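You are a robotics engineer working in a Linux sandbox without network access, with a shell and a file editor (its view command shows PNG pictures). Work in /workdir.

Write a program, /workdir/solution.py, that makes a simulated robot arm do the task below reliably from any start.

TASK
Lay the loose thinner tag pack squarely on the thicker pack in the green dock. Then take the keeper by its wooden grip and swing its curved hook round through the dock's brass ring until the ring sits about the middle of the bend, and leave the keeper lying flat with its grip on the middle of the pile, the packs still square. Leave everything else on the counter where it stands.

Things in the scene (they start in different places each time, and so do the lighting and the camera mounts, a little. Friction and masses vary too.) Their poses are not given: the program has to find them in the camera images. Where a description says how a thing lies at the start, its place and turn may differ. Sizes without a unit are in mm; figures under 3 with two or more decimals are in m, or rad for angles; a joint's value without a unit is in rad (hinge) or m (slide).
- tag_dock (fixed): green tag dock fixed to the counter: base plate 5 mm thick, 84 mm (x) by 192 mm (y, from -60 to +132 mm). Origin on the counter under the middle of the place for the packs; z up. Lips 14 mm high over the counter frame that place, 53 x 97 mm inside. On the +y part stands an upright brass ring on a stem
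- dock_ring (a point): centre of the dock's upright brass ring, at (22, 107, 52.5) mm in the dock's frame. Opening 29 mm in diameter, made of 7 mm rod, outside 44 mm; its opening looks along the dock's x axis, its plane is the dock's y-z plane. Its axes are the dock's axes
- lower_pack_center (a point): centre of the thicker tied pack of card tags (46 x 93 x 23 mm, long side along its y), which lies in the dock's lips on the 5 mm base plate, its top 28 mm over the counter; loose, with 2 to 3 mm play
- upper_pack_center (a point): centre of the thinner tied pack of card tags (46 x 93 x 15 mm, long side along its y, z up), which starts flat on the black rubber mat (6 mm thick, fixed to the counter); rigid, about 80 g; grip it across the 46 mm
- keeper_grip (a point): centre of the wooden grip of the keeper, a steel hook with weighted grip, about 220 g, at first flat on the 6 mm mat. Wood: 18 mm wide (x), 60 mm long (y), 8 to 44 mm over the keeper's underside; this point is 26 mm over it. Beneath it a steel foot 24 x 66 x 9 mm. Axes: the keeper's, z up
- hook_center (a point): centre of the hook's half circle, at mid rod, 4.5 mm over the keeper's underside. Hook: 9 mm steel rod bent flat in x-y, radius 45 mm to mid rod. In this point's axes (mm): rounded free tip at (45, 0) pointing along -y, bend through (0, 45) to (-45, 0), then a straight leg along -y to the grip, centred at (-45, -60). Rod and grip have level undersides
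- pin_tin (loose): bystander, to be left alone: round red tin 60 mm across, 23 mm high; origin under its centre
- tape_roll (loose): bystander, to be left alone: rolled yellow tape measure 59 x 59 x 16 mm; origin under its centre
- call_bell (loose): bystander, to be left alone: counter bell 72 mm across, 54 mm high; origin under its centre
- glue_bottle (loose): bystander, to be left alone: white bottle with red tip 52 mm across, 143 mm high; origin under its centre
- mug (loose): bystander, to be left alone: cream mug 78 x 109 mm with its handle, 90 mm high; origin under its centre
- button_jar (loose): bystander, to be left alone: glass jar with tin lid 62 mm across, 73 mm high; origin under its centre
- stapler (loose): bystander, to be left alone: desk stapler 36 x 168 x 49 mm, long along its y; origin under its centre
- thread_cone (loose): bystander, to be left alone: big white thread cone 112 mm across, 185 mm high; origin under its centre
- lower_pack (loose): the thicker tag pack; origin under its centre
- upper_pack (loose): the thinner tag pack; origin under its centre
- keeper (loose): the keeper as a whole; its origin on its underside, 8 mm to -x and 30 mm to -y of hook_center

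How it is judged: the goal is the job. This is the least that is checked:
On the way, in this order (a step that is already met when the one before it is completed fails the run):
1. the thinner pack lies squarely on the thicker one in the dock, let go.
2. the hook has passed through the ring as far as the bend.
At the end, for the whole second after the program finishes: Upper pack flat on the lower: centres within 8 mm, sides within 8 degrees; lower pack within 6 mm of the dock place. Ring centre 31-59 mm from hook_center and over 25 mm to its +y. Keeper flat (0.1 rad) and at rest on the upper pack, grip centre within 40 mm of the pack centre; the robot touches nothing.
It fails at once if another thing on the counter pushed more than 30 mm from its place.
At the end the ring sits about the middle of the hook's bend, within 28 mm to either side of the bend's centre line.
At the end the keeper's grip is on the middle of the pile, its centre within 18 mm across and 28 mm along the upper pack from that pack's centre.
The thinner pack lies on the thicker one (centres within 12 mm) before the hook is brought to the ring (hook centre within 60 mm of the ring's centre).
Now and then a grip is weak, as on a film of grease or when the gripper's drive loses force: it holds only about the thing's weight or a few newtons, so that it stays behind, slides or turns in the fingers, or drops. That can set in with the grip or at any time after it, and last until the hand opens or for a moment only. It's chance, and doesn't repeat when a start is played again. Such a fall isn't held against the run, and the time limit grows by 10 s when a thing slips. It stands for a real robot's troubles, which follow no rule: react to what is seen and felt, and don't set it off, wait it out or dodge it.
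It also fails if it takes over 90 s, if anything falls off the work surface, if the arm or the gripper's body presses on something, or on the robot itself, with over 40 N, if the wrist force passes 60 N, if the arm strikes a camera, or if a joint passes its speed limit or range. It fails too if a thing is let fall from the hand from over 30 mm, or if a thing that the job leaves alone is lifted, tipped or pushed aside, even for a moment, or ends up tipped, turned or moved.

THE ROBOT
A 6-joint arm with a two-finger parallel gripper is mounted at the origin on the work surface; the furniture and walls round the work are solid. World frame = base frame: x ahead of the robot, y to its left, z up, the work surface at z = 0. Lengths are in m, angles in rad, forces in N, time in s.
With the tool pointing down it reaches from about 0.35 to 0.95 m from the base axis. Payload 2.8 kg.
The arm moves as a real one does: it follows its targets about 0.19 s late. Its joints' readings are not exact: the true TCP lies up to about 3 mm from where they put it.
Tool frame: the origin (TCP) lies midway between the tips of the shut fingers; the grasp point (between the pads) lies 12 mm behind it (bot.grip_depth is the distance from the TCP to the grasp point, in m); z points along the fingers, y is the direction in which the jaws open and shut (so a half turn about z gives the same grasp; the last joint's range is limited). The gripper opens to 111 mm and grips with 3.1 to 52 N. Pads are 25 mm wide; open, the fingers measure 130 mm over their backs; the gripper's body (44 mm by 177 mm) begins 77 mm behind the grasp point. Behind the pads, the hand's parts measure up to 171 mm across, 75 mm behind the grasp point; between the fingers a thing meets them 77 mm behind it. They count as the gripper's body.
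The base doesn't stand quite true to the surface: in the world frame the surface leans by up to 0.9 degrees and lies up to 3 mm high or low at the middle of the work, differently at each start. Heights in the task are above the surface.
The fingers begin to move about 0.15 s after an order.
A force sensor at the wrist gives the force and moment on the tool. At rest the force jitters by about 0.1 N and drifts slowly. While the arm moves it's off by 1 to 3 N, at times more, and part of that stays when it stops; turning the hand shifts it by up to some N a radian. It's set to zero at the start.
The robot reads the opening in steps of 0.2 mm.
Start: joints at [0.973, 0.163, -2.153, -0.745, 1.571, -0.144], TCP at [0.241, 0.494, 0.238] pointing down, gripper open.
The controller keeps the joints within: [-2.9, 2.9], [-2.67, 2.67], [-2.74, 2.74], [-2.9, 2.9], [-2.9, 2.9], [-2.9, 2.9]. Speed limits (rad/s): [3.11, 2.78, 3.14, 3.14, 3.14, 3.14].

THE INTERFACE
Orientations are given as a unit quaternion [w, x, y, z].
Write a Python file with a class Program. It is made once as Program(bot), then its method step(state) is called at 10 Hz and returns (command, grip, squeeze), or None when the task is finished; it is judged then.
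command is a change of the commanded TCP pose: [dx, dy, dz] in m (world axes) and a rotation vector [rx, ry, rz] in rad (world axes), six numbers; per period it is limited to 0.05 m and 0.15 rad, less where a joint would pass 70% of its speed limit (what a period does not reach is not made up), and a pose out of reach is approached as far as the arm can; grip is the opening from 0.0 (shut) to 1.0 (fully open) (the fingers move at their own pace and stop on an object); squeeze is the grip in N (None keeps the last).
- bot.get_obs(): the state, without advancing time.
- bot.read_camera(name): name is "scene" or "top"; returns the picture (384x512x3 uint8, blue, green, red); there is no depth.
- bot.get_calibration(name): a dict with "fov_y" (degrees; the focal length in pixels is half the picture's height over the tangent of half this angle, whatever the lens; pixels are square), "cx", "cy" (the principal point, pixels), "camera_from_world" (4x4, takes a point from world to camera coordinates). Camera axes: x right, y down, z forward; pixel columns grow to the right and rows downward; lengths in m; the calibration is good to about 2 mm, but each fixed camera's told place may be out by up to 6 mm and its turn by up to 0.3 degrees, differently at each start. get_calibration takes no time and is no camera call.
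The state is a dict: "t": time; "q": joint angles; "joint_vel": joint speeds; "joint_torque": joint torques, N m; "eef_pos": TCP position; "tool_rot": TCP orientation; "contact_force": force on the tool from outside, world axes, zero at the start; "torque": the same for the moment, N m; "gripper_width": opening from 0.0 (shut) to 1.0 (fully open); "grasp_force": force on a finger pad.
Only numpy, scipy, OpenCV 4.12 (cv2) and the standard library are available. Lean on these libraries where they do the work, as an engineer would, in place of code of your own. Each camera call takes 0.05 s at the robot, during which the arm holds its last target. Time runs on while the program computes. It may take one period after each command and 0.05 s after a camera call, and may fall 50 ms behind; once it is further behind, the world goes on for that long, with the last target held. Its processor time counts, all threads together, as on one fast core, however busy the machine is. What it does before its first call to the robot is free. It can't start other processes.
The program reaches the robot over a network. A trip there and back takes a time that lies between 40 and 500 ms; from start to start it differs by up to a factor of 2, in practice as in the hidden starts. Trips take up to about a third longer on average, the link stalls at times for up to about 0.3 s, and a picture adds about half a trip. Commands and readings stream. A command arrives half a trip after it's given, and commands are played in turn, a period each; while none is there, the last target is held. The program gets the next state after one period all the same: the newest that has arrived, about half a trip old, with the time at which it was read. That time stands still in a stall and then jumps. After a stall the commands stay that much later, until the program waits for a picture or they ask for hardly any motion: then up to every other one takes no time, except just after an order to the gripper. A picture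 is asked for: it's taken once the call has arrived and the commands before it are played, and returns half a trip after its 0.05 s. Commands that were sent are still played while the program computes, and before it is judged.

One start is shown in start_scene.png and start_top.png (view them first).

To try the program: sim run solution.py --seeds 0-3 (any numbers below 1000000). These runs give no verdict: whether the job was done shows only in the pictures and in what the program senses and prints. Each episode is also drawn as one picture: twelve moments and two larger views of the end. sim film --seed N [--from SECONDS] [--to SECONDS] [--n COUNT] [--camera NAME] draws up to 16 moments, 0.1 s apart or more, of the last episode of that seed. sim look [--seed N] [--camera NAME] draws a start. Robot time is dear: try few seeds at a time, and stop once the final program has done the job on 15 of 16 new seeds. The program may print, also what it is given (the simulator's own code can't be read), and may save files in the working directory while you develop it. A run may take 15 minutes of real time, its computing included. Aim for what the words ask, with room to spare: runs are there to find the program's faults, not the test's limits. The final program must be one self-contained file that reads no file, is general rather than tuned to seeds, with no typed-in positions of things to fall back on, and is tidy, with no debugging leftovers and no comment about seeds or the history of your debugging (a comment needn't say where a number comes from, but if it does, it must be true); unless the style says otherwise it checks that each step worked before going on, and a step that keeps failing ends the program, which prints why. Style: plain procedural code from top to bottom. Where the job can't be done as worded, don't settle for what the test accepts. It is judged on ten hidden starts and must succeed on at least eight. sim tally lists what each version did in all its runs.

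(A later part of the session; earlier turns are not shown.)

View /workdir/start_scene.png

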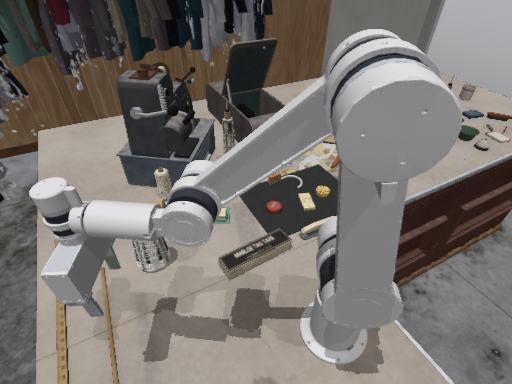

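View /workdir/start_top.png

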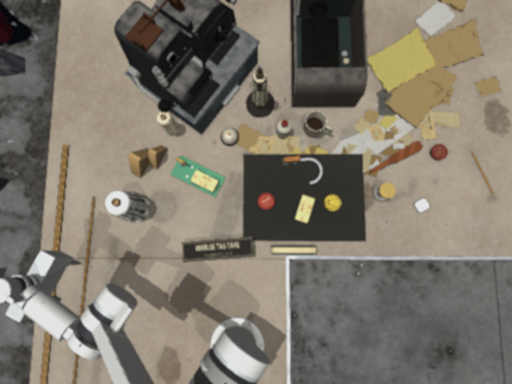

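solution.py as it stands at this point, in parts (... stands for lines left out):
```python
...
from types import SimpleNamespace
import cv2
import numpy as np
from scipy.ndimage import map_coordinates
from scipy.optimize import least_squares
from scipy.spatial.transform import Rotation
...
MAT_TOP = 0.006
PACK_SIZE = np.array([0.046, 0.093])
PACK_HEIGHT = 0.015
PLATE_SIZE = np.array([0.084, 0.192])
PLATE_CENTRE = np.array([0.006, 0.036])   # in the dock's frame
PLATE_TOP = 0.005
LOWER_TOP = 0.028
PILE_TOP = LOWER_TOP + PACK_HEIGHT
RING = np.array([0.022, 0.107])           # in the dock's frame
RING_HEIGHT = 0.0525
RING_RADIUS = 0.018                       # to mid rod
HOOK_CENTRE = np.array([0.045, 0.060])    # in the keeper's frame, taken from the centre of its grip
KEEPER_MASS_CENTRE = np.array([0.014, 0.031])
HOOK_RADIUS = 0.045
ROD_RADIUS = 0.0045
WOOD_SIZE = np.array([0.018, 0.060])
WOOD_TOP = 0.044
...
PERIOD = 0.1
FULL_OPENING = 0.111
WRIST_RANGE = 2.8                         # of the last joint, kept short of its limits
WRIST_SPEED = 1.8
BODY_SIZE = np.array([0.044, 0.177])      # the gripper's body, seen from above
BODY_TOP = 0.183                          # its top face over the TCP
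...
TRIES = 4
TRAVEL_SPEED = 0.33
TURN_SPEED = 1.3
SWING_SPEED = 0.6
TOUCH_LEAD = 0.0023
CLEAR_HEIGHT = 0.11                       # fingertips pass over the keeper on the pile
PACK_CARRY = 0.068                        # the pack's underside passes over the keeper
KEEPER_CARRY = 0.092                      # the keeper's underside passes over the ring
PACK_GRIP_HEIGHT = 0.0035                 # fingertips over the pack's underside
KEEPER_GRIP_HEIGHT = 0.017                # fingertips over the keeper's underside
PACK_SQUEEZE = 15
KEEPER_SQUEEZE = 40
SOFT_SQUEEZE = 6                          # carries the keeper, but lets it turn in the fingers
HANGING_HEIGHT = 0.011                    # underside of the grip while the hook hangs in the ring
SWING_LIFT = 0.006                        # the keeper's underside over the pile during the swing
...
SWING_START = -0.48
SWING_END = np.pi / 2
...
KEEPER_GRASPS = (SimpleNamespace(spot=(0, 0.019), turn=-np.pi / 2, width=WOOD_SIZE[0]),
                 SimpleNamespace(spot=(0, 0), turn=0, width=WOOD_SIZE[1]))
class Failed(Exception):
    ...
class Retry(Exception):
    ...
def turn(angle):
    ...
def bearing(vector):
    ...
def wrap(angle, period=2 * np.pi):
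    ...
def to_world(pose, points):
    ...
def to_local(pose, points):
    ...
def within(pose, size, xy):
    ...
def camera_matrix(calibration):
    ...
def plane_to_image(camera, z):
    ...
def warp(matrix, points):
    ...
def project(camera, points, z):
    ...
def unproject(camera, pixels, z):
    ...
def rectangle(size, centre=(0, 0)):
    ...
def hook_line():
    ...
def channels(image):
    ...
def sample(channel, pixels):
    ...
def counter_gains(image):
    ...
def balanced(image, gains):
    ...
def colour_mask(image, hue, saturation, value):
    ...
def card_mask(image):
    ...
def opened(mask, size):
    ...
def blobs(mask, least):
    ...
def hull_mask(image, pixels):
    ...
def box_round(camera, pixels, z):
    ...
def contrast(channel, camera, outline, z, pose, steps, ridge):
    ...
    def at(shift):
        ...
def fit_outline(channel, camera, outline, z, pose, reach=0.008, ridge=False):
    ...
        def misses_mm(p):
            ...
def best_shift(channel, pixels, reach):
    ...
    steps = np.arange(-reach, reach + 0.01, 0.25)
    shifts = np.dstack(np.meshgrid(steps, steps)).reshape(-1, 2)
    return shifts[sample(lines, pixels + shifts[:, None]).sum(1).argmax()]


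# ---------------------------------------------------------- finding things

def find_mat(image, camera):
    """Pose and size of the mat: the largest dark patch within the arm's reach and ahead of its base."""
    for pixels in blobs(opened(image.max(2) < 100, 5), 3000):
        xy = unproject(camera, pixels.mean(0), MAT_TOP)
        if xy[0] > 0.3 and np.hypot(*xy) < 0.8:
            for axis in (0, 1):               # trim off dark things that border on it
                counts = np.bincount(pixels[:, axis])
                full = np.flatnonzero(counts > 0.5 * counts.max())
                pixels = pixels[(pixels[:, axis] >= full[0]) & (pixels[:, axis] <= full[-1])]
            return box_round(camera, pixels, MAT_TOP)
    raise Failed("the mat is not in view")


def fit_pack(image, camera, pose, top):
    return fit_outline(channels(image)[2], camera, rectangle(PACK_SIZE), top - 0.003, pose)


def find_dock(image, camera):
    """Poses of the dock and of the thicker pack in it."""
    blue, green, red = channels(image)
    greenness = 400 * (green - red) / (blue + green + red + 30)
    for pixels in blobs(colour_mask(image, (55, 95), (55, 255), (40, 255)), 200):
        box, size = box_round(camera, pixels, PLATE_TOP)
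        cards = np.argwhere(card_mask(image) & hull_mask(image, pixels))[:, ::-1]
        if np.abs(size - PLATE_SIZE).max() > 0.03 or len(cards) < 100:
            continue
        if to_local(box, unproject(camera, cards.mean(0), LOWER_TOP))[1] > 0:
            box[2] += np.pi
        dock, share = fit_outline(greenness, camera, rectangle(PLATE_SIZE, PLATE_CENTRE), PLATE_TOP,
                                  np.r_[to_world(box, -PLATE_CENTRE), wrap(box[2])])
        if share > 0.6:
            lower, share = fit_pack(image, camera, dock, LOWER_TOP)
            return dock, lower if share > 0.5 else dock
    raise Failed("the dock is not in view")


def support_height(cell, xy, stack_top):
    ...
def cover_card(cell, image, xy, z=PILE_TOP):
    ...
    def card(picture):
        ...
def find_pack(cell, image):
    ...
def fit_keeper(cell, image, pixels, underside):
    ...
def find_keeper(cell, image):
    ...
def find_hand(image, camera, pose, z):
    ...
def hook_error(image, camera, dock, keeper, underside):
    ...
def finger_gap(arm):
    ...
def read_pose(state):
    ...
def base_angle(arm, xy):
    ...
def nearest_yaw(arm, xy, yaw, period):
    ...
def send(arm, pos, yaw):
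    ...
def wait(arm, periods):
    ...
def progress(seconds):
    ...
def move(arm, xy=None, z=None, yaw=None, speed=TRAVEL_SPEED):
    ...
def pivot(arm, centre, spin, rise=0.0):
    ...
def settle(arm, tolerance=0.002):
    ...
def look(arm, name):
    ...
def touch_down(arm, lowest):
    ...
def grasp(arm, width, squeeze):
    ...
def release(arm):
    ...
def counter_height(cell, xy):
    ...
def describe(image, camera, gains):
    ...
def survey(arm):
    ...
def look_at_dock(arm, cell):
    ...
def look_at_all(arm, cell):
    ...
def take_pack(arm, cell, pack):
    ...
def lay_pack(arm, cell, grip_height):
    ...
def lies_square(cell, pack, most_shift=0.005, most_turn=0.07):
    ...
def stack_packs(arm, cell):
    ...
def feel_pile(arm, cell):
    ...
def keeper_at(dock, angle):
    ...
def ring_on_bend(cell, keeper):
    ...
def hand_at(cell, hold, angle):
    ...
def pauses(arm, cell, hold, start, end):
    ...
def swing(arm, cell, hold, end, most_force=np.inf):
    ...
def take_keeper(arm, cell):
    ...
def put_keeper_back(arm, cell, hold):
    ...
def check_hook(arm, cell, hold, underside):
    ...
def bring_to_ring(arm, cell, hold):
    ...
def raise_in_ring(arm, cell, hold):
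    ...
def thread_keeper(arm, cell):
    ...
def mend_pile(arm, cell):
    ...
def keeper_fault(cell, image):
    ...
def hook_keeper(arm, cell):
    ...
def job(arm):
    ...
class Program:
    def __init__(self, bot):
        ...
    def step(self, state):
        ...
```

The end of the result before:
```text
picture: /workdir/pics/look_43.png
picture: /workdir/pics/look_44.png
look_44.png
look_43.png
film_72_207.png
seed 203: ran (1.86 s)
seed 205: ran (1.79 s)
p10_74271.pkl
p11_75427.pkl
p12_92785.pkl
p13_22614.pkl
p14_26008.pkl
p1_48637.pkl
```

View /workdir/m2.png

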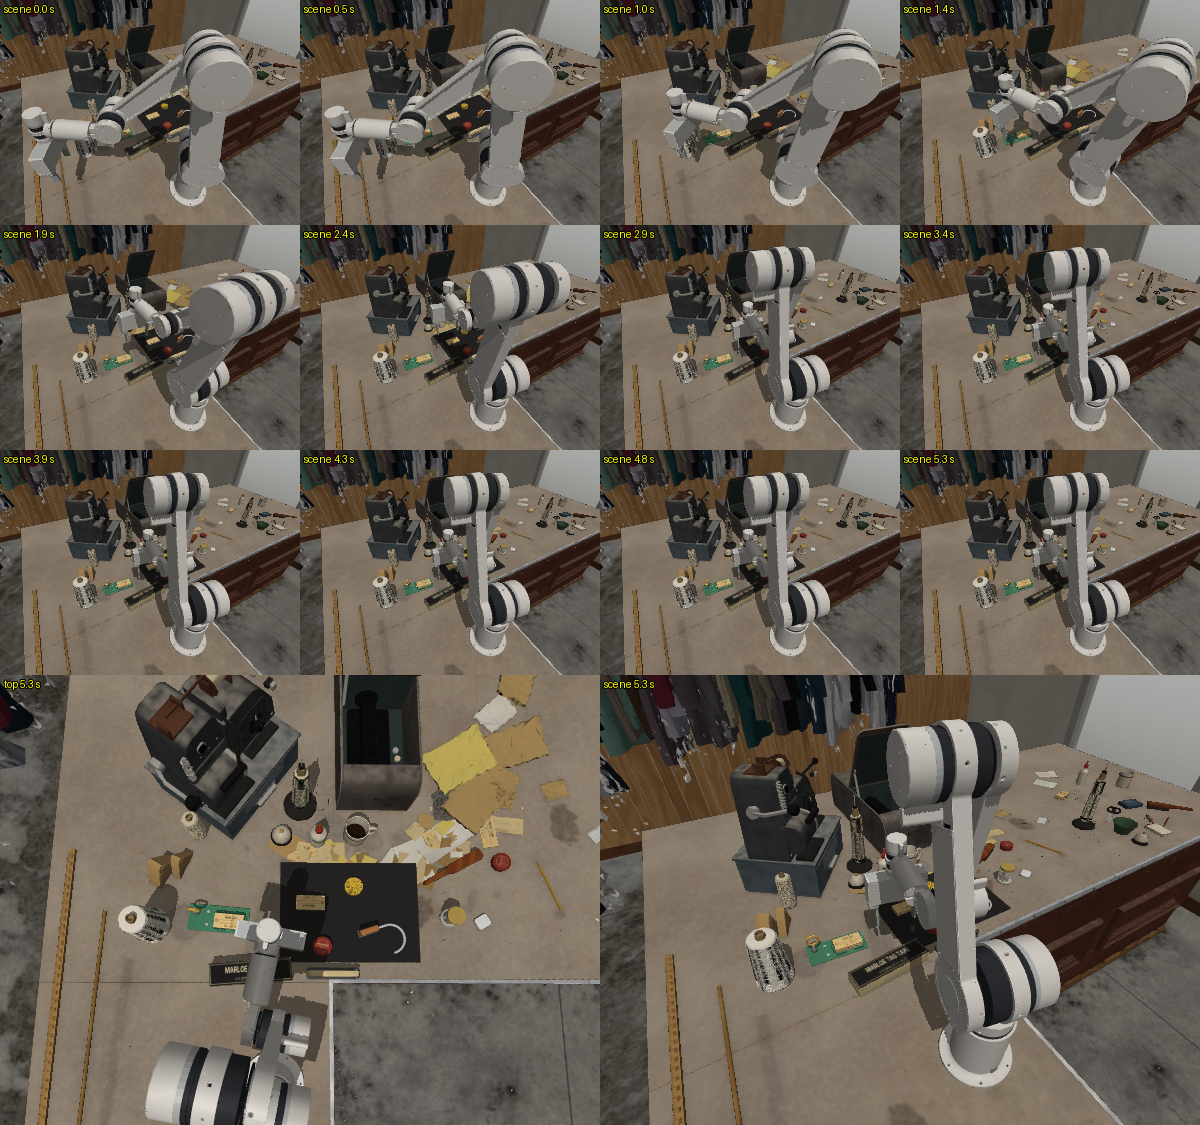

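```bash
cd /workdir && mkdir -p set && time (for s in $(seq 1000 1149); do p=$(sim look --seed $s --camera top | sed 's/picture: //'); mv $p set/top_$s.png; done); ls set | wc -l
cat > t14.py <<'E'
import pickle,glob
from solution import *
np.set_printoptions(precision=3,suppress=True,linewidth=200)
d=pickle.load(open(glob.glob('d/p13_*.pkl')[0],'rb')); raw=d['top'][0]; P=camera_matrix(d['ct'])
g=counter_gains(raw); im=balanced(raw,g); print(g,find_mat(im,P))
m=opened(im.max(2)<100,5)
cv2.imwrite('m1.png',cv2.resize(np.hstack([im,np.dstack([np.uint8(m)*255]*3)]),None,fx=1.7,fy=1.7))
E
python3 t14.py
```

View /workdir/m1.png

```text
150
[1.078 1.027 1.025] (array([ 0.387, -0.078,  1.562]), array([0.222, 0.581]))

real	5m47.857s
user	0m3.739s
sys	0m0.959s
```

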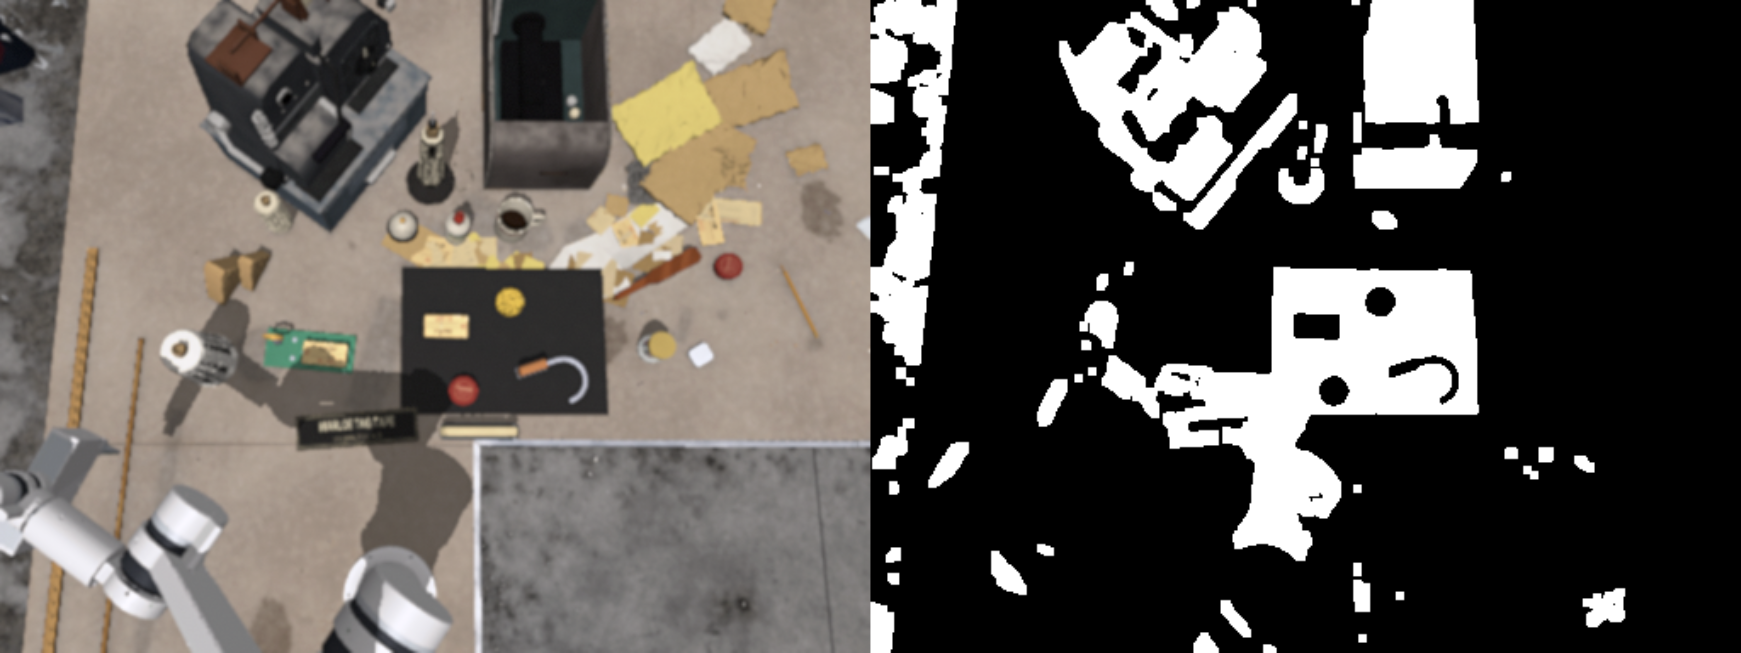

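```bash
cd /workdir && cat > t15.py <<'E'
import pickle,glob,sys
from solution import *
np.set_printoptions(precision=3,suppress=True,linewidth=200)
ps=[pickle.load(open(f,'rb')) for f in sorted(glob.glob('d/p*.pkl'),key=lambda f:int(f[3:].split('_')[0]))]
items=[(f'p{i}',d['top'][0],d['ct']) for i,d in enumerate(ps)]+[(f[8:12],cv2.imread(f),ps[6]['ct']) for f in sorted(glob.glob('set/top_*.png'))]+[('l%d'%i,cv2.imread(f'pics/look_{i}.png'),ps[6]['ct']) for i in range(13,43)]
def main():
  T=[];bad=[];R={}
  for i,raw,c in items:
    P=camera_matrix(c); g=counter_gains(raw); im=balanced(raw,g)
    z=cv2.resize(im[140:260,130:390],None,fx=1.5,fy=1.5,interpolation=cv2.INTER_CUBIC); cv2.putText(z,i,(3,15),0,.5,(0,0,255))
    flag=[]
    try:
        cell=describe(im,P,g)
        if abs(cell.mat_size-(.31,.44)).max()>.025: flag+=['mat',cell.mat_size]
        pk=find_pack(cell,im); k,u=find_keeper(cell,im)
        b,gr,r=channels(im)
        ds=fit_outline(400*(gr-r)/(b+gr+r+30),P,rectangle(PLATE_SIZE,PLATE_CENTRE),PLATE_TOP,cell.dock)[1]
        ks=fit_outline(b+2*(b-gr),P,hook_line(),.0105,k,ridge=True)[1]
        lo=to_local(cell.dock,cell.lower[:2])*1e3; la=np.degrees(wrap(cell.lower[2]-cell.dock[2])); s1=fit_pack(im,P,pk,.021)[1]; s2=fit_pack(im,P,cell.lower,.028)[1]
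        R[i]=np.r_[cell.dock,lo,la,ds,s1,s2,ks,cell.mat_size]
        if abs(lo).max()>3.5 or abs(la)>3: flag+=['lower',lo,la]
        if min(ds,s1,s2,ks)<.8: flag+=['shares dock,pack,lower,keeper',np.array([ds,s1,s2,ks])]
        if u!=MAT_TOP or not within(cell.mat,cell.mat_size,pk[:2]): flag+=['off mat']
        for o,p,h in((rectangle(PLATE_SIZE,PLATE_CENTRE),cell.dock,.005),(rectangle(PACK_SIZE),cell.lower,.028),(rectangle(PACK_SIZE),pk,.021),(hook_line(),k,.0105),(rectangle(cell.mat_size),cell.mat,.006)):
            for q in (project(P,to_world(p,o[0]),h)-[130,140]+.5)*1.5-.5: cv2.circle(z,q.round().astype(int),0,(255,0,0))
    except Exception as e: flag+=[repr(e)]
    if flag: print(i,*flag); bad.append(z)
  R=np.array(list(R.values())); print(len(items),np.percentile(R,[0,5,50,95,100],axis=0))
  bad=bad[:32]
  while len(bad)%4: bad.append(0*bad[0])
  if bad: cv2.imwrite('m1.png',np.vstack([np.hstack(bad[i:i+4]) for i in range(0,len(bad),4)]))
if __name__=='__main__': main()
E
python3 t15.py
```

View /workdir/m1.png

```text
p13 mat [0.222 0.581] Retry('the keeper is not seen lying flat')
1030 shares dock,pack,lower,keeper [0.797 1.    1.    1.   ]
1047 shares dock,pack,lower,keeper [0.797 1.    1.    1.   ]
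1081 Failed('the dock is not in view')
1121 mat [0.335 0.566]
195 [[ 0.392  0.046 -0.745 -0.785 -1.794 -1.184  0.797  0.838  0.838  0.975  0.308  0.433]
 [ 0.417  0.071 -0.47  -0.4   -1.216 -0.501  0.848  1.     1.     1.     0.309  0.439]
 [ 0.501  0.12   0.157  0.783  0.122  0.088  0.964  1.     1.     1.     0.314  0.444]
 [ 0.579  0.2    0.639  1.832  1.258  0.71   0.986  1.     1.     1.     0.32   0.452]
 [ 0.636  0.256  0.783  2.464  2.053  1.047  1.     1.     1.     1.     0.335  0.566]]
```

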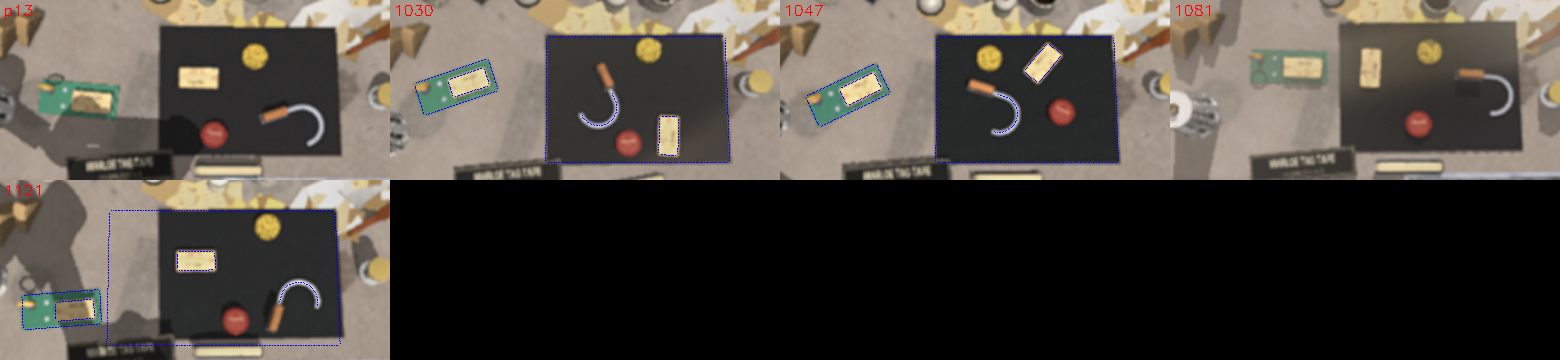

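```bash
cd /workdir && cat > t16.py <<'E'
from t15 import *
out=[]
for i,raw,c in items:
    if i in('p13','1081','1121'):
        im=balanced(raw,counter_gains(raw)); hsv=cv2.cvtColor(im,cv2.COLOR_BGR2HSV)
        pts={'p13':[(200,235),(215,228),(250,228),(300,200)],'1081':[(162,180),(180,174),(235,160),(245,165),(330,230),(175,185)],'1121':[(215,235),(165,170),(300,200)]}[i]
        print(i,[(im[y,x],hsv[y,x]) for x,y in pts])
        continue
    P=camera_matrix(c); im=balanced(raw,counter_gains(raw)); cell=describe(im,P,0); hsv=cv2.cvtColor(im,cv2.COLOR_BGR2HSV)
    m=hull_mask(im,project(P,to_world(cell.mat,rectangle(cell.mat_size-.03)[0]),.006)); v=hsv[...,2][m]
    d=project(P,to_world(cell.dock,[(-.02,.08),(0,.1),(-.02,.11)]),.005).round().astype(int)
    k,_=find_keeper(cell,im); w=project(P,k[:2],.05).round().astype(int)
    pk=find_pack(cell,im); pm=hull_mask(im,project(P,to_world(pk,rectangle(PACK_SIZE-.012)[0]),.021)); lm=hull_mask(im,project(P,to_world(cell.lower,rectangle(PACK_SIZE-.012)[0]),.028))
    out.append(np.r_[np.percentile(v,[50,85]),np.median(hsv[d[:,1],d[:,0]],0),hsv[w[1],w[0]],card_mask(im)[pm].mean(),card_mask(im)[lm].mean()])
print('mat v50 v85, dock hsv, wood hsv, card share pack, lower'); print(np.percentile(out,[0,2,10,50,90,98,100],axis=0))
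E
python3 t16.py
```

```text
p13 [(array([81, 88, 96], dtype=uint8), array([14, 40, 96], dtype=uint8)), (array([73, 78, 84], dtype=uint8), array([14, 33, 84], dtype=uint8)), (array([24, 24, 25], dtype=uint8), array([ 0, 10, 25], dtype=uint8)), (array([45, 45, 46], dtype=uint8), array([ 0,  6, 46], dtype=uint8))]
1081 [(array([144, 157, 172], dtype=uint8), array([ 14,  42, 172], dtype=uint8)), (array([141, 154, 167], dtype=uint8), array([ 15,  40, 167], dtype=uint8)), (array([139, 153, 167], dtype=uint8), array([ 15,  43, 167], dtype=uint8)), (array([76, 88, 95], dtype=uint8), array([19, 51, 95], dtype=uint8)), (array([48, 47, 49], dtype=uint8), array([165,  10,  49], dtype=uint8)), (array([142, 155, 167], dtype=uint8), array([ 16,  38, 167], dtype=uint8))]
1121 [(array([76, 82, 87], dtype=uint8), array([16, 32, 87], dtype=uint8)), (array([82, 88, 96], dtype=uint8), array([13, 37, 96], dtype=uint8)), (array([45, 44, 44], dtype=uint8), array([120,   6,  45], dtype=uint8))]
mat v50 v85, dock hsv, wood hsv, card share pack, lower
[[ 37.     51.     69.     60.     80.     11.    130.    159.      0.814   0.826]
 [ 37.     59.     72.     81.56   92.82   11.    139.    169.      0.841   0.846]
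 [ 38.1    62.045  73.     92.    129.     12.    142.    179.      0.882   0.874]
 [ 44.     69.     75.    107.    144.     13.    146.    197.5     0.956   0.959]
 [ 55.     77.     77.    112.9   158.     14.    150.    213.      0.996   1.   ]
 [ 59.18   79.18   78.    115.    165.54   14.    152.    223.      1.      1.   ]
 [ 78.     94.     79.    116.    171.     14.    154.    228.      1.      1.   ]]
```

```bash
cd /workdir && python3 - <<'E'
s=open('solution.py').read()
a=s.index("def find_mat("); b=s.index("def fit_pack(")
s=s[:a]+'''def find_mat(image, camera):
    """Pose and size of the mat: the most rectangular large dark patch ahead of the arm and within its reach.

    Glare lightens the mat and shadows darken the counter, so several levels of darkness are tried.
    """
    found = []
    for level in range(60, 130, 10):
        for pixels in blobs(opened(image.max(2) < level, 5), 5000):
            for axis in (0, 1):               # trim off dark things that border on it
                counts = np.bincount(pixels[:, axis])
                full = np.flatnonzero(counts > 0.5 * counts.max())
                pixels = pixels[(pixels[:, axis] >= full[0]) & (pixels[:, axis] <= full[-1])]
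            pose, size = box_round(camera, pixels, MAT_TOP)
            if pose[0] > 0.3 and np.hypot(*pose[:2]) < 0.8:
                fill = len(pixels) / np.prod(cv2.minAreaRect(np.float32(pixels))[1])
                found.append((fill, pose, size))
    if not found:
        raise Failed("the mat is not in view")
    return max(found, key=lambda patch: patch[0])[1:]


'''+s[b:]
s=s.replace("blobs(colour_mask(image, (55, 95), (55, 255), (40, 255)), 200)","blobs(opened(greenness > 12, 2), 200)")
open('solution.py','w').write(s)
E
time python3 t15.py
cat > t17.py <<'E'
from t15 import *
import time
for i,raw,c in items:
    if i in('p13','1081','1121'):
        im=balanced(raw,counter_gains(raw)); P=camera_matrix(c); t=time.process_time(); cell=describe(im,P,0); print(time.process_time()-t)
        b,g,r=channels(im); G=400*(g-r)/(b+g+r+30); print(i,cell.mat,cell.mat_size,sample(G,project(P,to_world(cell.dock,[(-.02,.08),(0,.1),(-.02,.11),(-.06,.1)]),.005)))
E
python3 t17.py
```

View /workdir/m1.png

```text
p14 mat [0.324 0.487]
1030 shares dock,pack,lower,keeper [0.797 1.    1.    1.   ]
1047 shares dock,pack,lower,keeper [0.797 1.    1.    1.   ]
195 [[ 0.392  0.046 -0.745 -0.785 -1.794 -1.184  0.797  0.838  0.838  0.975  0.308  0.438]
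 [ 0.417  0.07  -0.469 -0.399 -1.213 -0.499  0.848  1.     1.     1.     0.312  0.441]
 [ 0.501  0.12   0.153  0.783  0.122  0.082  0.964  1.     1.     1.     0.317  0.448]
 [ 0.579  0.2    0.637  1.832  1.343  0.707  0.986  1.     1.     1.     0.324  0.458]
 [ 0.636  0.256  0.783  2.464  2.053  1.047  1.     1.     1.     1.     0.327  0.487]]
0.08454173100000006
p13 [ 0.516 -0.231  0.01 ] [0.313 0.441] [60.885 65.206 65.154 -9.813]
0.07476232099999991
1081 [ 0.522 -0.266  0.024] [0.317 0.447] [ 20.087  19.369  21.796 -10.293]
0.08126250800000001
1121 [ 0.506 -0.238  0.024] [0.317 0.444] [ 53.465  66.818  67.644 -10.894]

real	0m29.846s
user	0m31.322s
sys	0m1.354s
```

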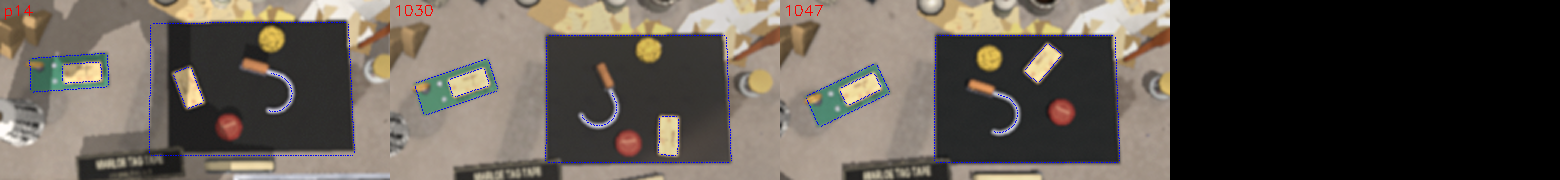

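```bash
cd /workdir && python3 - <<'E'
s=open('solution.py').read()
s=s.replace("the most rectangular large dark patch ahead of the arm and within its reach.","the sharpest large dark rectangle ahead of the arm and within its reach.")
s=s.replace('''    found = []
    for level in range(60, 130, 10):
        for pixels in blobs(opened(image.max(2) < level, 5), 5000):''','''    brightness, found = np.float32(image.max(2)), []
    for level in range(60, 130, 10):
        for pixels in blobs(opened(brightness < level, 5), 5000):''')
s=s.replace('''                fill = len(pixels) / np.prod(cv2.minAreaRect(np.float32(pixels))[1])
                found.append((fill, pose, size))''','''                edges = contrast(-brightness, camera, rectangle(size), MAT_TOP, pose, np.array([-0.004, 0]), False)
                found.append((edges.max(1).clip(0, 30).mean(), pose, size))''')
open('solution.py','w').write(s)
E
python3 t15.py; python3 t17.py
```

```text
1030 shares dock,pack,lower,keeper [0.797 1.    1.    1.   ]
1047 shares dock,pack,lower,keeper [0.797 1.    1.    1.   ]
195 [[ 0.392  0.046 -0.745 -0.785 -1.794 -1.184  0.797  0.838  0.838  0.975  0.309  0.434]
 [ 0.417  0.07  -0.469 -0.399 -1.213 -0.499  0.848  1.     1.     1.     0.312  0.439]
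 [ 0.501  0.12   0.153  0.783  0.122  0.082  0.964  1.     1.     1.     0.317  0.447]
 [ 0.579  0.2    0.637  1.832  1.343  0.707  0.986  1.     1.     1.     0.324  0.456]
 [ 0.636  0.256  0.783  2.464  2.053  1.047  1.     1.     1.     1.     0.327  0.462]]
0.06363822099999994
p13 [ 0.519 -0.23   0.006] [0.309 0.439] [60.885 65.206 65.154 -9.813]
0.05349923999999984
1081 [ 0.524 -0.264  0.024] [0.314 0.444] [ 20.087  19.369  21.796 -10.293]
0.0666949579999998
1121 [ 0.506 -0.238  0.024] [0.317 0.444] [ 53.465  66.818  67.644 -10.894]
```

```bash
cd /workdir && cat > t18.py <<'E'
from t15 import *
Q=camera_matrix(ps[14]['cs']); out=[]
for i,raw,c in items:
    P=camera_matrix(c); im=balanced(raw,counter_gains(raw)); cell=describe(im,P,0)
    sh=np.array([.52,-.236])-cell.mat[:2]; dock=cell.dock+np.r_[sh,0]
    m=opened((im.min(2)>190),3); m[:170]=0; m[260:]=0; m[:,150:]=0; m[:,:80]=0
    B=blobs(m,40)
    if not B: continue
    cone=unproject(P,B[0].mean(0),.175)+sh
    a=project(Q,to_world(dock,RING),RING_HEIGHT); b=project(Q,cone,.17)
    out.append((np.linalg.norm(a-b),i,dock,cone,a-b))
for o in sorted(out,key=lambda o:o[0])[:22]: print(*o)
E
python3 t18.py
sed 's/e=_he(\*a); print(.hook.,e); return e/e=_he(*a); print("hook",e); return 0*e/' dev.py > dev0.py; grep -n '0\*e' dev0.py
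```

```text
11.025080670902538 p14 [0.554 0.191 0.059] [0.411 0.338] [  4.374 -10.12 ]
12.345497332314626 1135 [0.492 0.219 0.037] [0.358 0.361] [  4.287 -11.577]
12.60617010696777 1054 [0.585 0.194 0.491] [0.421 0.35 ] [10.55  -6.899]
12.693993511890248 1066 [0.496 0.219 0.184] [0.336 0.345] [ -3.056 -12.321]
15.93382481687615 1128 [ 0.528  0.168 -0.02 ] [0.421 0.341] [14.011 -7.589]
18.678391311577954 1101 [0.571 0.169 0.701] [0.421 0.338] [18.49  -2.647]
21.31801444953304 1051 [ 0.553  0.147 -0.192] [0.489 0.334] [21.121 -2.888]
22.905160143906237 1116 [0.533 0.195 0.526] [0.411 0.376] [22.804 -2.156]
23.874539289405007 1005 [0.516 0.176 0.271] [0.418 0.369] [23.688 -2.981]
24.055233439506935 1124 [0.525 0.154 0.419] [0.414 0.348] [23.92 -2.55]
26.374844404533878 1030 [0.544 0.177 0.358] [0.424 0.378] [25.646 -6.159]
26.60465525506476 1118 [0.465 0.216 0.096] [0.366 0.409] [24.705 -9.872]
26.97868933170281 1084 [ 0.64   0.116 -0.086] [0.482 0.331] [ 20.244 -17.834]
27.279282108412172 l24 [ 0.536  0.108 -0.01 ] [0.467 0.323] [27.126 -2.89 ]
28.429320902341118 l26 [0.51  0.124 0.242] [0.427 0.337] [28.376 -1.746]
28.692273043997066 1094 [0.562 0.192 0.628] [0.43  0.388] [28.482 -3.464]
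28.844875870868787 1127 [0.536 0.166 0.416] [0.44 0.37] [28.843 -0.336]
29.032015546714426 1105 [ 0.563  0.149 -0.215] [0.482 0.361] [27.574 -9.083]
29.386713225145662 1003 [0.555 0.158 0.149] [0.442 0.375] [27.838 -9.413]
29.468994000949646 1011 [ 0.46   0.2   -0.115] [0.391 0.401] [28.272 -8.312]
29.63684737300817 1063 [0.615 0.108 0.755] [0.453 0.32 ] [28.883 -6.64 ]
29.694758297326086 1041 [ 0.588  0.107 -0.067] [0.477 0.335] [ 27.287 -11.714]
11:    e=_he(*a); print("hook",e); return 0*e
```

```bash
cd /workdir && for s in 205 1066 1054 1081; do sim run dev0.py --seeds $s | grep -v drawn; done | tee o.txt
cat > sc.py <<'E'
import sys,pickle
from solution import *
T=[]
for tag in sys.argv[1:]:
    log,pics,ct,cs=pickle.load(open(f'd/r{tag}.pkl','rb')); P=camera_matrix(ct); Q=camera_matrix(cs)
    g=counter_gains(pics[0][1]); st=pics[1][2]; hand,_=find_hand(pics[1][1],P,read_pose(st),st['eef_pos'][2]); P[:,3]+=P[:,:2]@(hand[:2]-st['eef_pos'][:2])
    cell=describe(balanced(pics[0][1],g),P,g); S=[p for p in pics if p[0]=='scene'][:2]
    for (n,im,st),ang,un in zip(S,(SWING_START,SWING_START+.14),(KEEPER_CARRY,PILE_TOP+SWING_LIFT)):
        u=project(Q,to_world(cell.dock,(0,.05)),.05).round().astype(int)-35
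        b,gr,r=channels(im); tint=(b-gr)/(b+gr+r+30)
        for v in (im,np.dstack([np.uint8(np.clip(128+tint*1200,0,255))]*3)):
            z=cv2.resize(v[u[1]:u[1]+70,u[0]:u[0]+70],None,fx=6,fy=6,interpolation=cv2.INTER_CUBIC)
            for x in (project(Q,to_world(keeper_at(cell.dock,ang),hook_line()[0][:30:3]),un+ROD_RADIUS)-u+.5)*6-.5: cv2.circle(z,x.round().astype(int),1,(0,0,255))
            T.append(z)
cv2.imwrite('m1.png',np.vstack([np.hstack(T[i:i+4]) for i in range(0,len(T),4)]))
E
python3 sc.py $(grep "log " o.txt | awk '{print $2}')
```

View /workdir/m1.png

```text
seed 205: ran (48.48 s, 0.5 s of it while the program computed)
  peaks (forces smoothed over 0.04 s; joint_speed as a share of its limit): {'wrist_N': 31.0, 'joint_speed': 0.46}
  printed:
    pile [ 1.4 -1.6] 0
    hook [-6.75 -5.75]
    hook [-6.5  -4.25]
    final grip [ 0.8 -6.4] ring [ 2.3 45.1]
    pile [ 1.4 -1.6] 0
    Done.
    log 49683
1 run
seed 1066: ran (53.4 s, 0.55 s of it while the program computed)
  peaks (forces smoothed over 0.04 s; joint_speed as a share of its limit): {'wrist_N': 42.36, 'joint_speed': 0.5}
  printed:
    pile [0.2 1.5] 0
    hook [-0.5  0.5]
    hook [ 0.25 -0.25]
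    final grip [-2.1 -5.5] ring [ 0.1 44.7]
    pile [0. 0.] 0
    Done.
    log 87236
1 run
seed 1054: ran (48.44 s, 0.51 s of it while the program computed)
  peaks (forces smoothed over 0.04 s; joint_speed as a share of its limit): {'wrist_N': 26.33, 'joint_speed': 0.54}
  printed:
    pile [-0.7  2. ] 0
    hook [-5.75 -3.  ]
    hook [0.25 2.  ]
    final grip [ 0.4 -0.2] ring [ 0.8 40.4]
    pile [0.7 1.3] 0
    Done.
    log 99598
1 run
seed 1081: ran (74.72 s, 0.87 s of it while the program computed)
  peaks (forces smoothed over 0.04 s; joint_speed as a share of its limit): {'wrist_N': 25.25, 'joint_speed': 0.53}
  printed:
    Laying the pack: the thing slipped out of the fingers
    pile [   4.5 -162.5] 88
    pile [1.4 1.6] 0
    Hooking the keeper: the thing slipped out of the fingers
    pile [2.9 1.6] 3
    hook [-0.25  0.5 ]
    hook [0.  0.5]
    final grip [-1.8 -1.1] ring [ 0. 41.]
    pile [1.5 0.1] 0
    Done.
    log 72740
1 run
```

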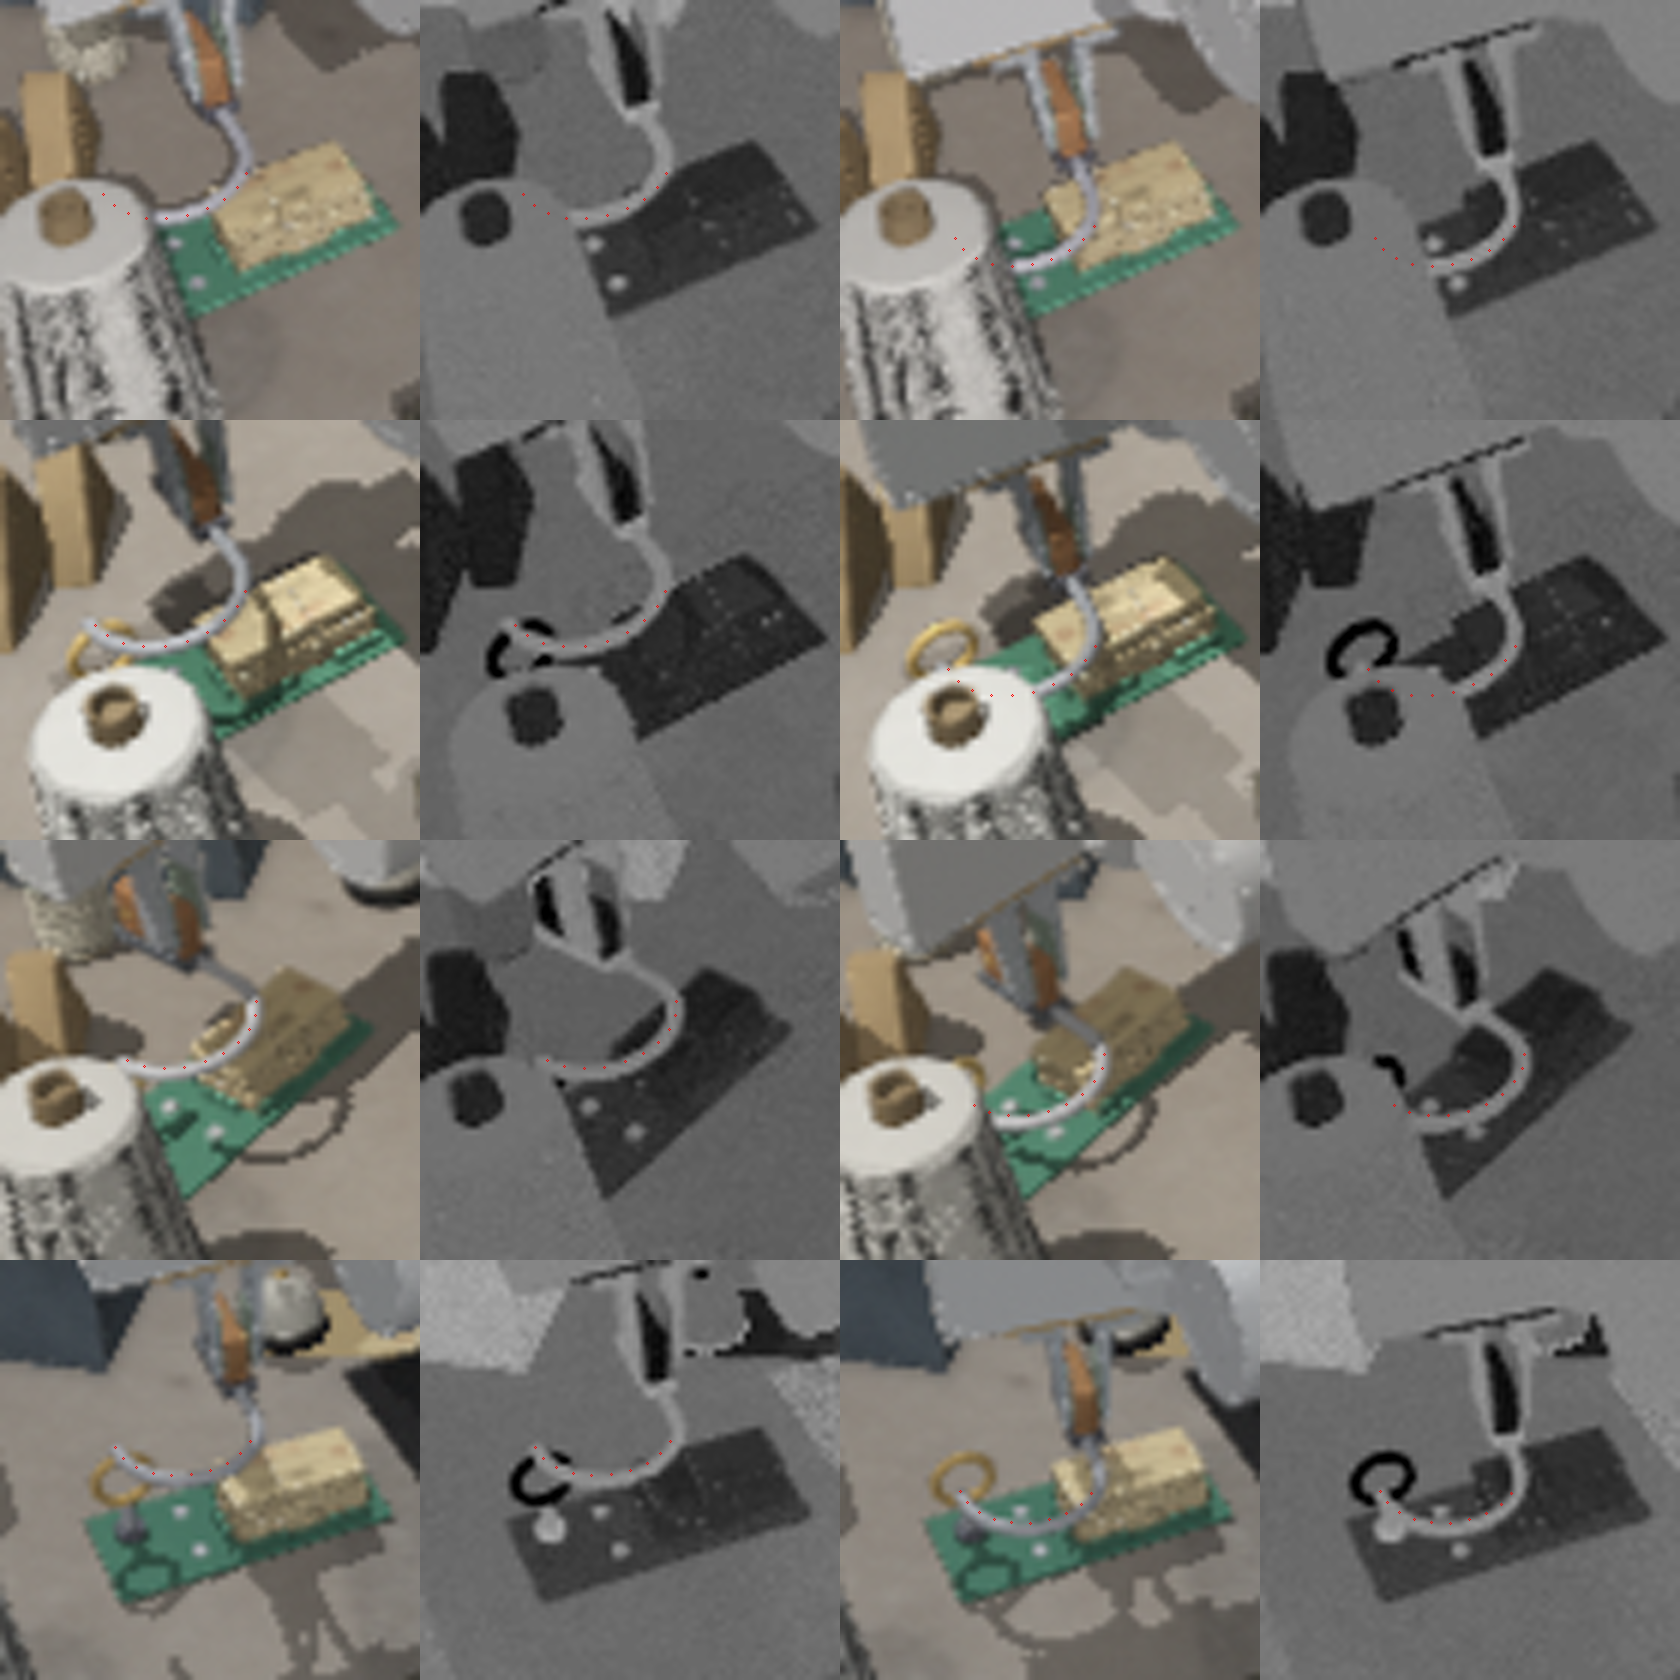

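```bash
cd /workdir && cat > t19.py <<'E'
import sys,pickle,glob
from solution import *
np.set_printoptions(precision=2,suppress=True,linewidth=200)
def bs(channel,pixels,reach):
    lines = cv2.morphologyEx(channel, cv2.MORPH_TOPHAT, np.ones((5, 5)))
    lines = cv2.GaussianBlur(np.minimum(lines, 0.05), (0, 0), 0.7)
    steps = np.arange(-reach, reach + 0.01, 0.25)
    shifts = np.dstack(np.meshgrid(steps, steps)).reshape(-1, 2)
    sc=sample(lines, pixels + shifts[:, None]).mean(1)/.05
    return shifts[sc.argmax()],round(float(sc.max()),2)
for f in sorted(glob.glob('d/r*.pkl')):
    log,pics,ct,cs=pickle.load(open(f,'rb')); P=camera_matrix(ct); Q=camera_matrix(cs)
    g=counter_gains(pics[0][1]); st=pics[1][2]; hand,_=find_hand(pics[1][1],P,read_pose(st),st['eef_pos'][2]); P[:,3]+=P[:,:2]@(hand[:2]-st['eef_pos'][:2])
    cell=describe(balanced(pics[0][1],g),P,g); S=[p for p in pics if p[0]=='scene'][:2]; o=[]
    for (n,im,st) in S:
        b,gr,r=channels(im); tint=(b-gr)/(b+gr+r+30)
        rim = np.array([project(Q, to_world(cell.dock, RING + (0, RING_RADIUS * np.cos(a))), RING_HEIGHT + RING_RADIUS * np.sin(a)) for a in np.linspace(0, 2 * np.pi, 30, endpoint=False)])
        o+=bs(-tint,rim,6)
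    print(f,*o)
E
python3 t19.py; cat pk.py tr.py; python3 pk.py 87236 72740 49683
```

```text
d/r03160.pkl [-1.    0.25] 0.68 [-0.75 -0.25] 0.84
d/r06226.pkl [-1.25  0.25] 0.64 [-1.25  0.  ] 0.73
d/r18309.pkl
d/r19946.pkl [-0.75 -1.25] 0.73 [-0.5  -1.75] 0.78
d/r21086.pkl [-1.   -0.25] 0.62 [-1.   -0.75] 0.77
d/r21362.pkl [-3.5  0. ] 0.61 [-3.5 -0.5] 0.75
d/r36286.pkl [-1.75  0.  ] 0.65 [-1.5  -0.25] 0.85
d/r45570.pkl [ 0.75 -0.25] 0.59 [ 0.75 -0.5 ] 0.73
d/r49683.pkl [6.  5.5] 0.21 [6.   4.25] 0.18
d/r57354.pkl [-1.  0.] 0.74
d/r58943.pkl [-2.5  3. ] 0.66 [-2.25  2.75] 0.8
d/r65653.pkl [-1.5  1. ] 0.76 [-1.25  1.  ] 0.67
d/r69283.pkl [-1.25 -0.25] 0.85
d/r72740.pkl [0.5 0.5] 0.61 [0.25 0.5 ] 0.76
d/r73174.pkl [ 2.25 -1.75] 0.85 [ 2.25 -2.  ] 0.83
d/r78453.pkl [-0.25  0.5 ] 0.69 [-0.25  0.5 ] 0.81
d/r80148.pkl [-2.5   0.25] 0.71 [-2.25 -0.25] 0.85
d/r86060.pkl [1. 1.] 0.64 [1.25 0.75] 0.8
d/r87236.pkl [-0.5  -0.25] 0.56 [-0.25 -0.25] 0.71
d/r93266.pkl [-0.5 -1. ] 0.58 [-0.25 -1.25] 0.72
d/r95431.pkl [-0.75 -1.5 ] 0.87 [-0.75 -1.75] 0.87
d/r99155.pkl [0.25 2.75] 0.87 [0.25 2.75] 0.82
d/r99598.pkl [5.75 3.75] 0.31 [-0.5  -0.75] 0.3
d/r99817.pkl [ 0.5  -1.25] 0.85 [ 0.5  -1.25] 0.8
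import sys,pickle,numpy as np
for tag in sys.argv[1:]:
    log=pickle.load(open(f'd/r{tag}.pkl','rb'))[0]; F=np.array([np.linalg.norm(l['contact_force']) for l in log]); o=[]
    for i,l in enumerate(log):
        if F[i]>6 and F[i]==F[max(0,i-12):i+12].max(): o.append('%.0fs:%.0fN(z%.0f,w%.0f)'%(l['t'],F[i],l['eef_pos'][2]*1e3,l['gripper_width']*111))
    weak=[round(l['t'],1) for l in log if l['hold'] and l['grasp_force']<(12 if abs(l['hold']-.046)<1e-3 else 30)]
    print(tag,*o,'weak',weak[:1],weak[-1:])
import sys,pickle,numpy as np
np.set_printoptions(precision=1,suppress=True,linewidth=200,floatmode='fixed')
log=pickle.load(open(f'd/r{sys.argv[1]}.pkl','rb'))[0]
for l in log:
    if float(sys.argv[2])<=l['t']<=float(sys.argv[3]): print('%.2f'%l['t'],l['cmd']*1e3,l['eef_pos']*1e3,'F',l['contact_force'],'M',l['torque']*100,'w %.1f g %.1f op %.0f'%(l['gripper_width']*111,l['grasp_force'],l['op']*1e3))
87236 11s:42N(z3,w66) 20s:12N(z30,w46) 29s:16N(z40,w10) 49s:13N(z56,w18) weak [] []
72740 10s:25N(z6,w66) 23s:15N(z11,w46) 30s:8N(z30,w46) 38s:15N(z39,w10) 70s:8N(z58,w18) weak [11.6] [44.4]
49683 9s:32N(z6,w66) 17s:11N(z32,w46) 26s:15N(z41,w10) 44s:12N(z60,w18) weak [] []
```

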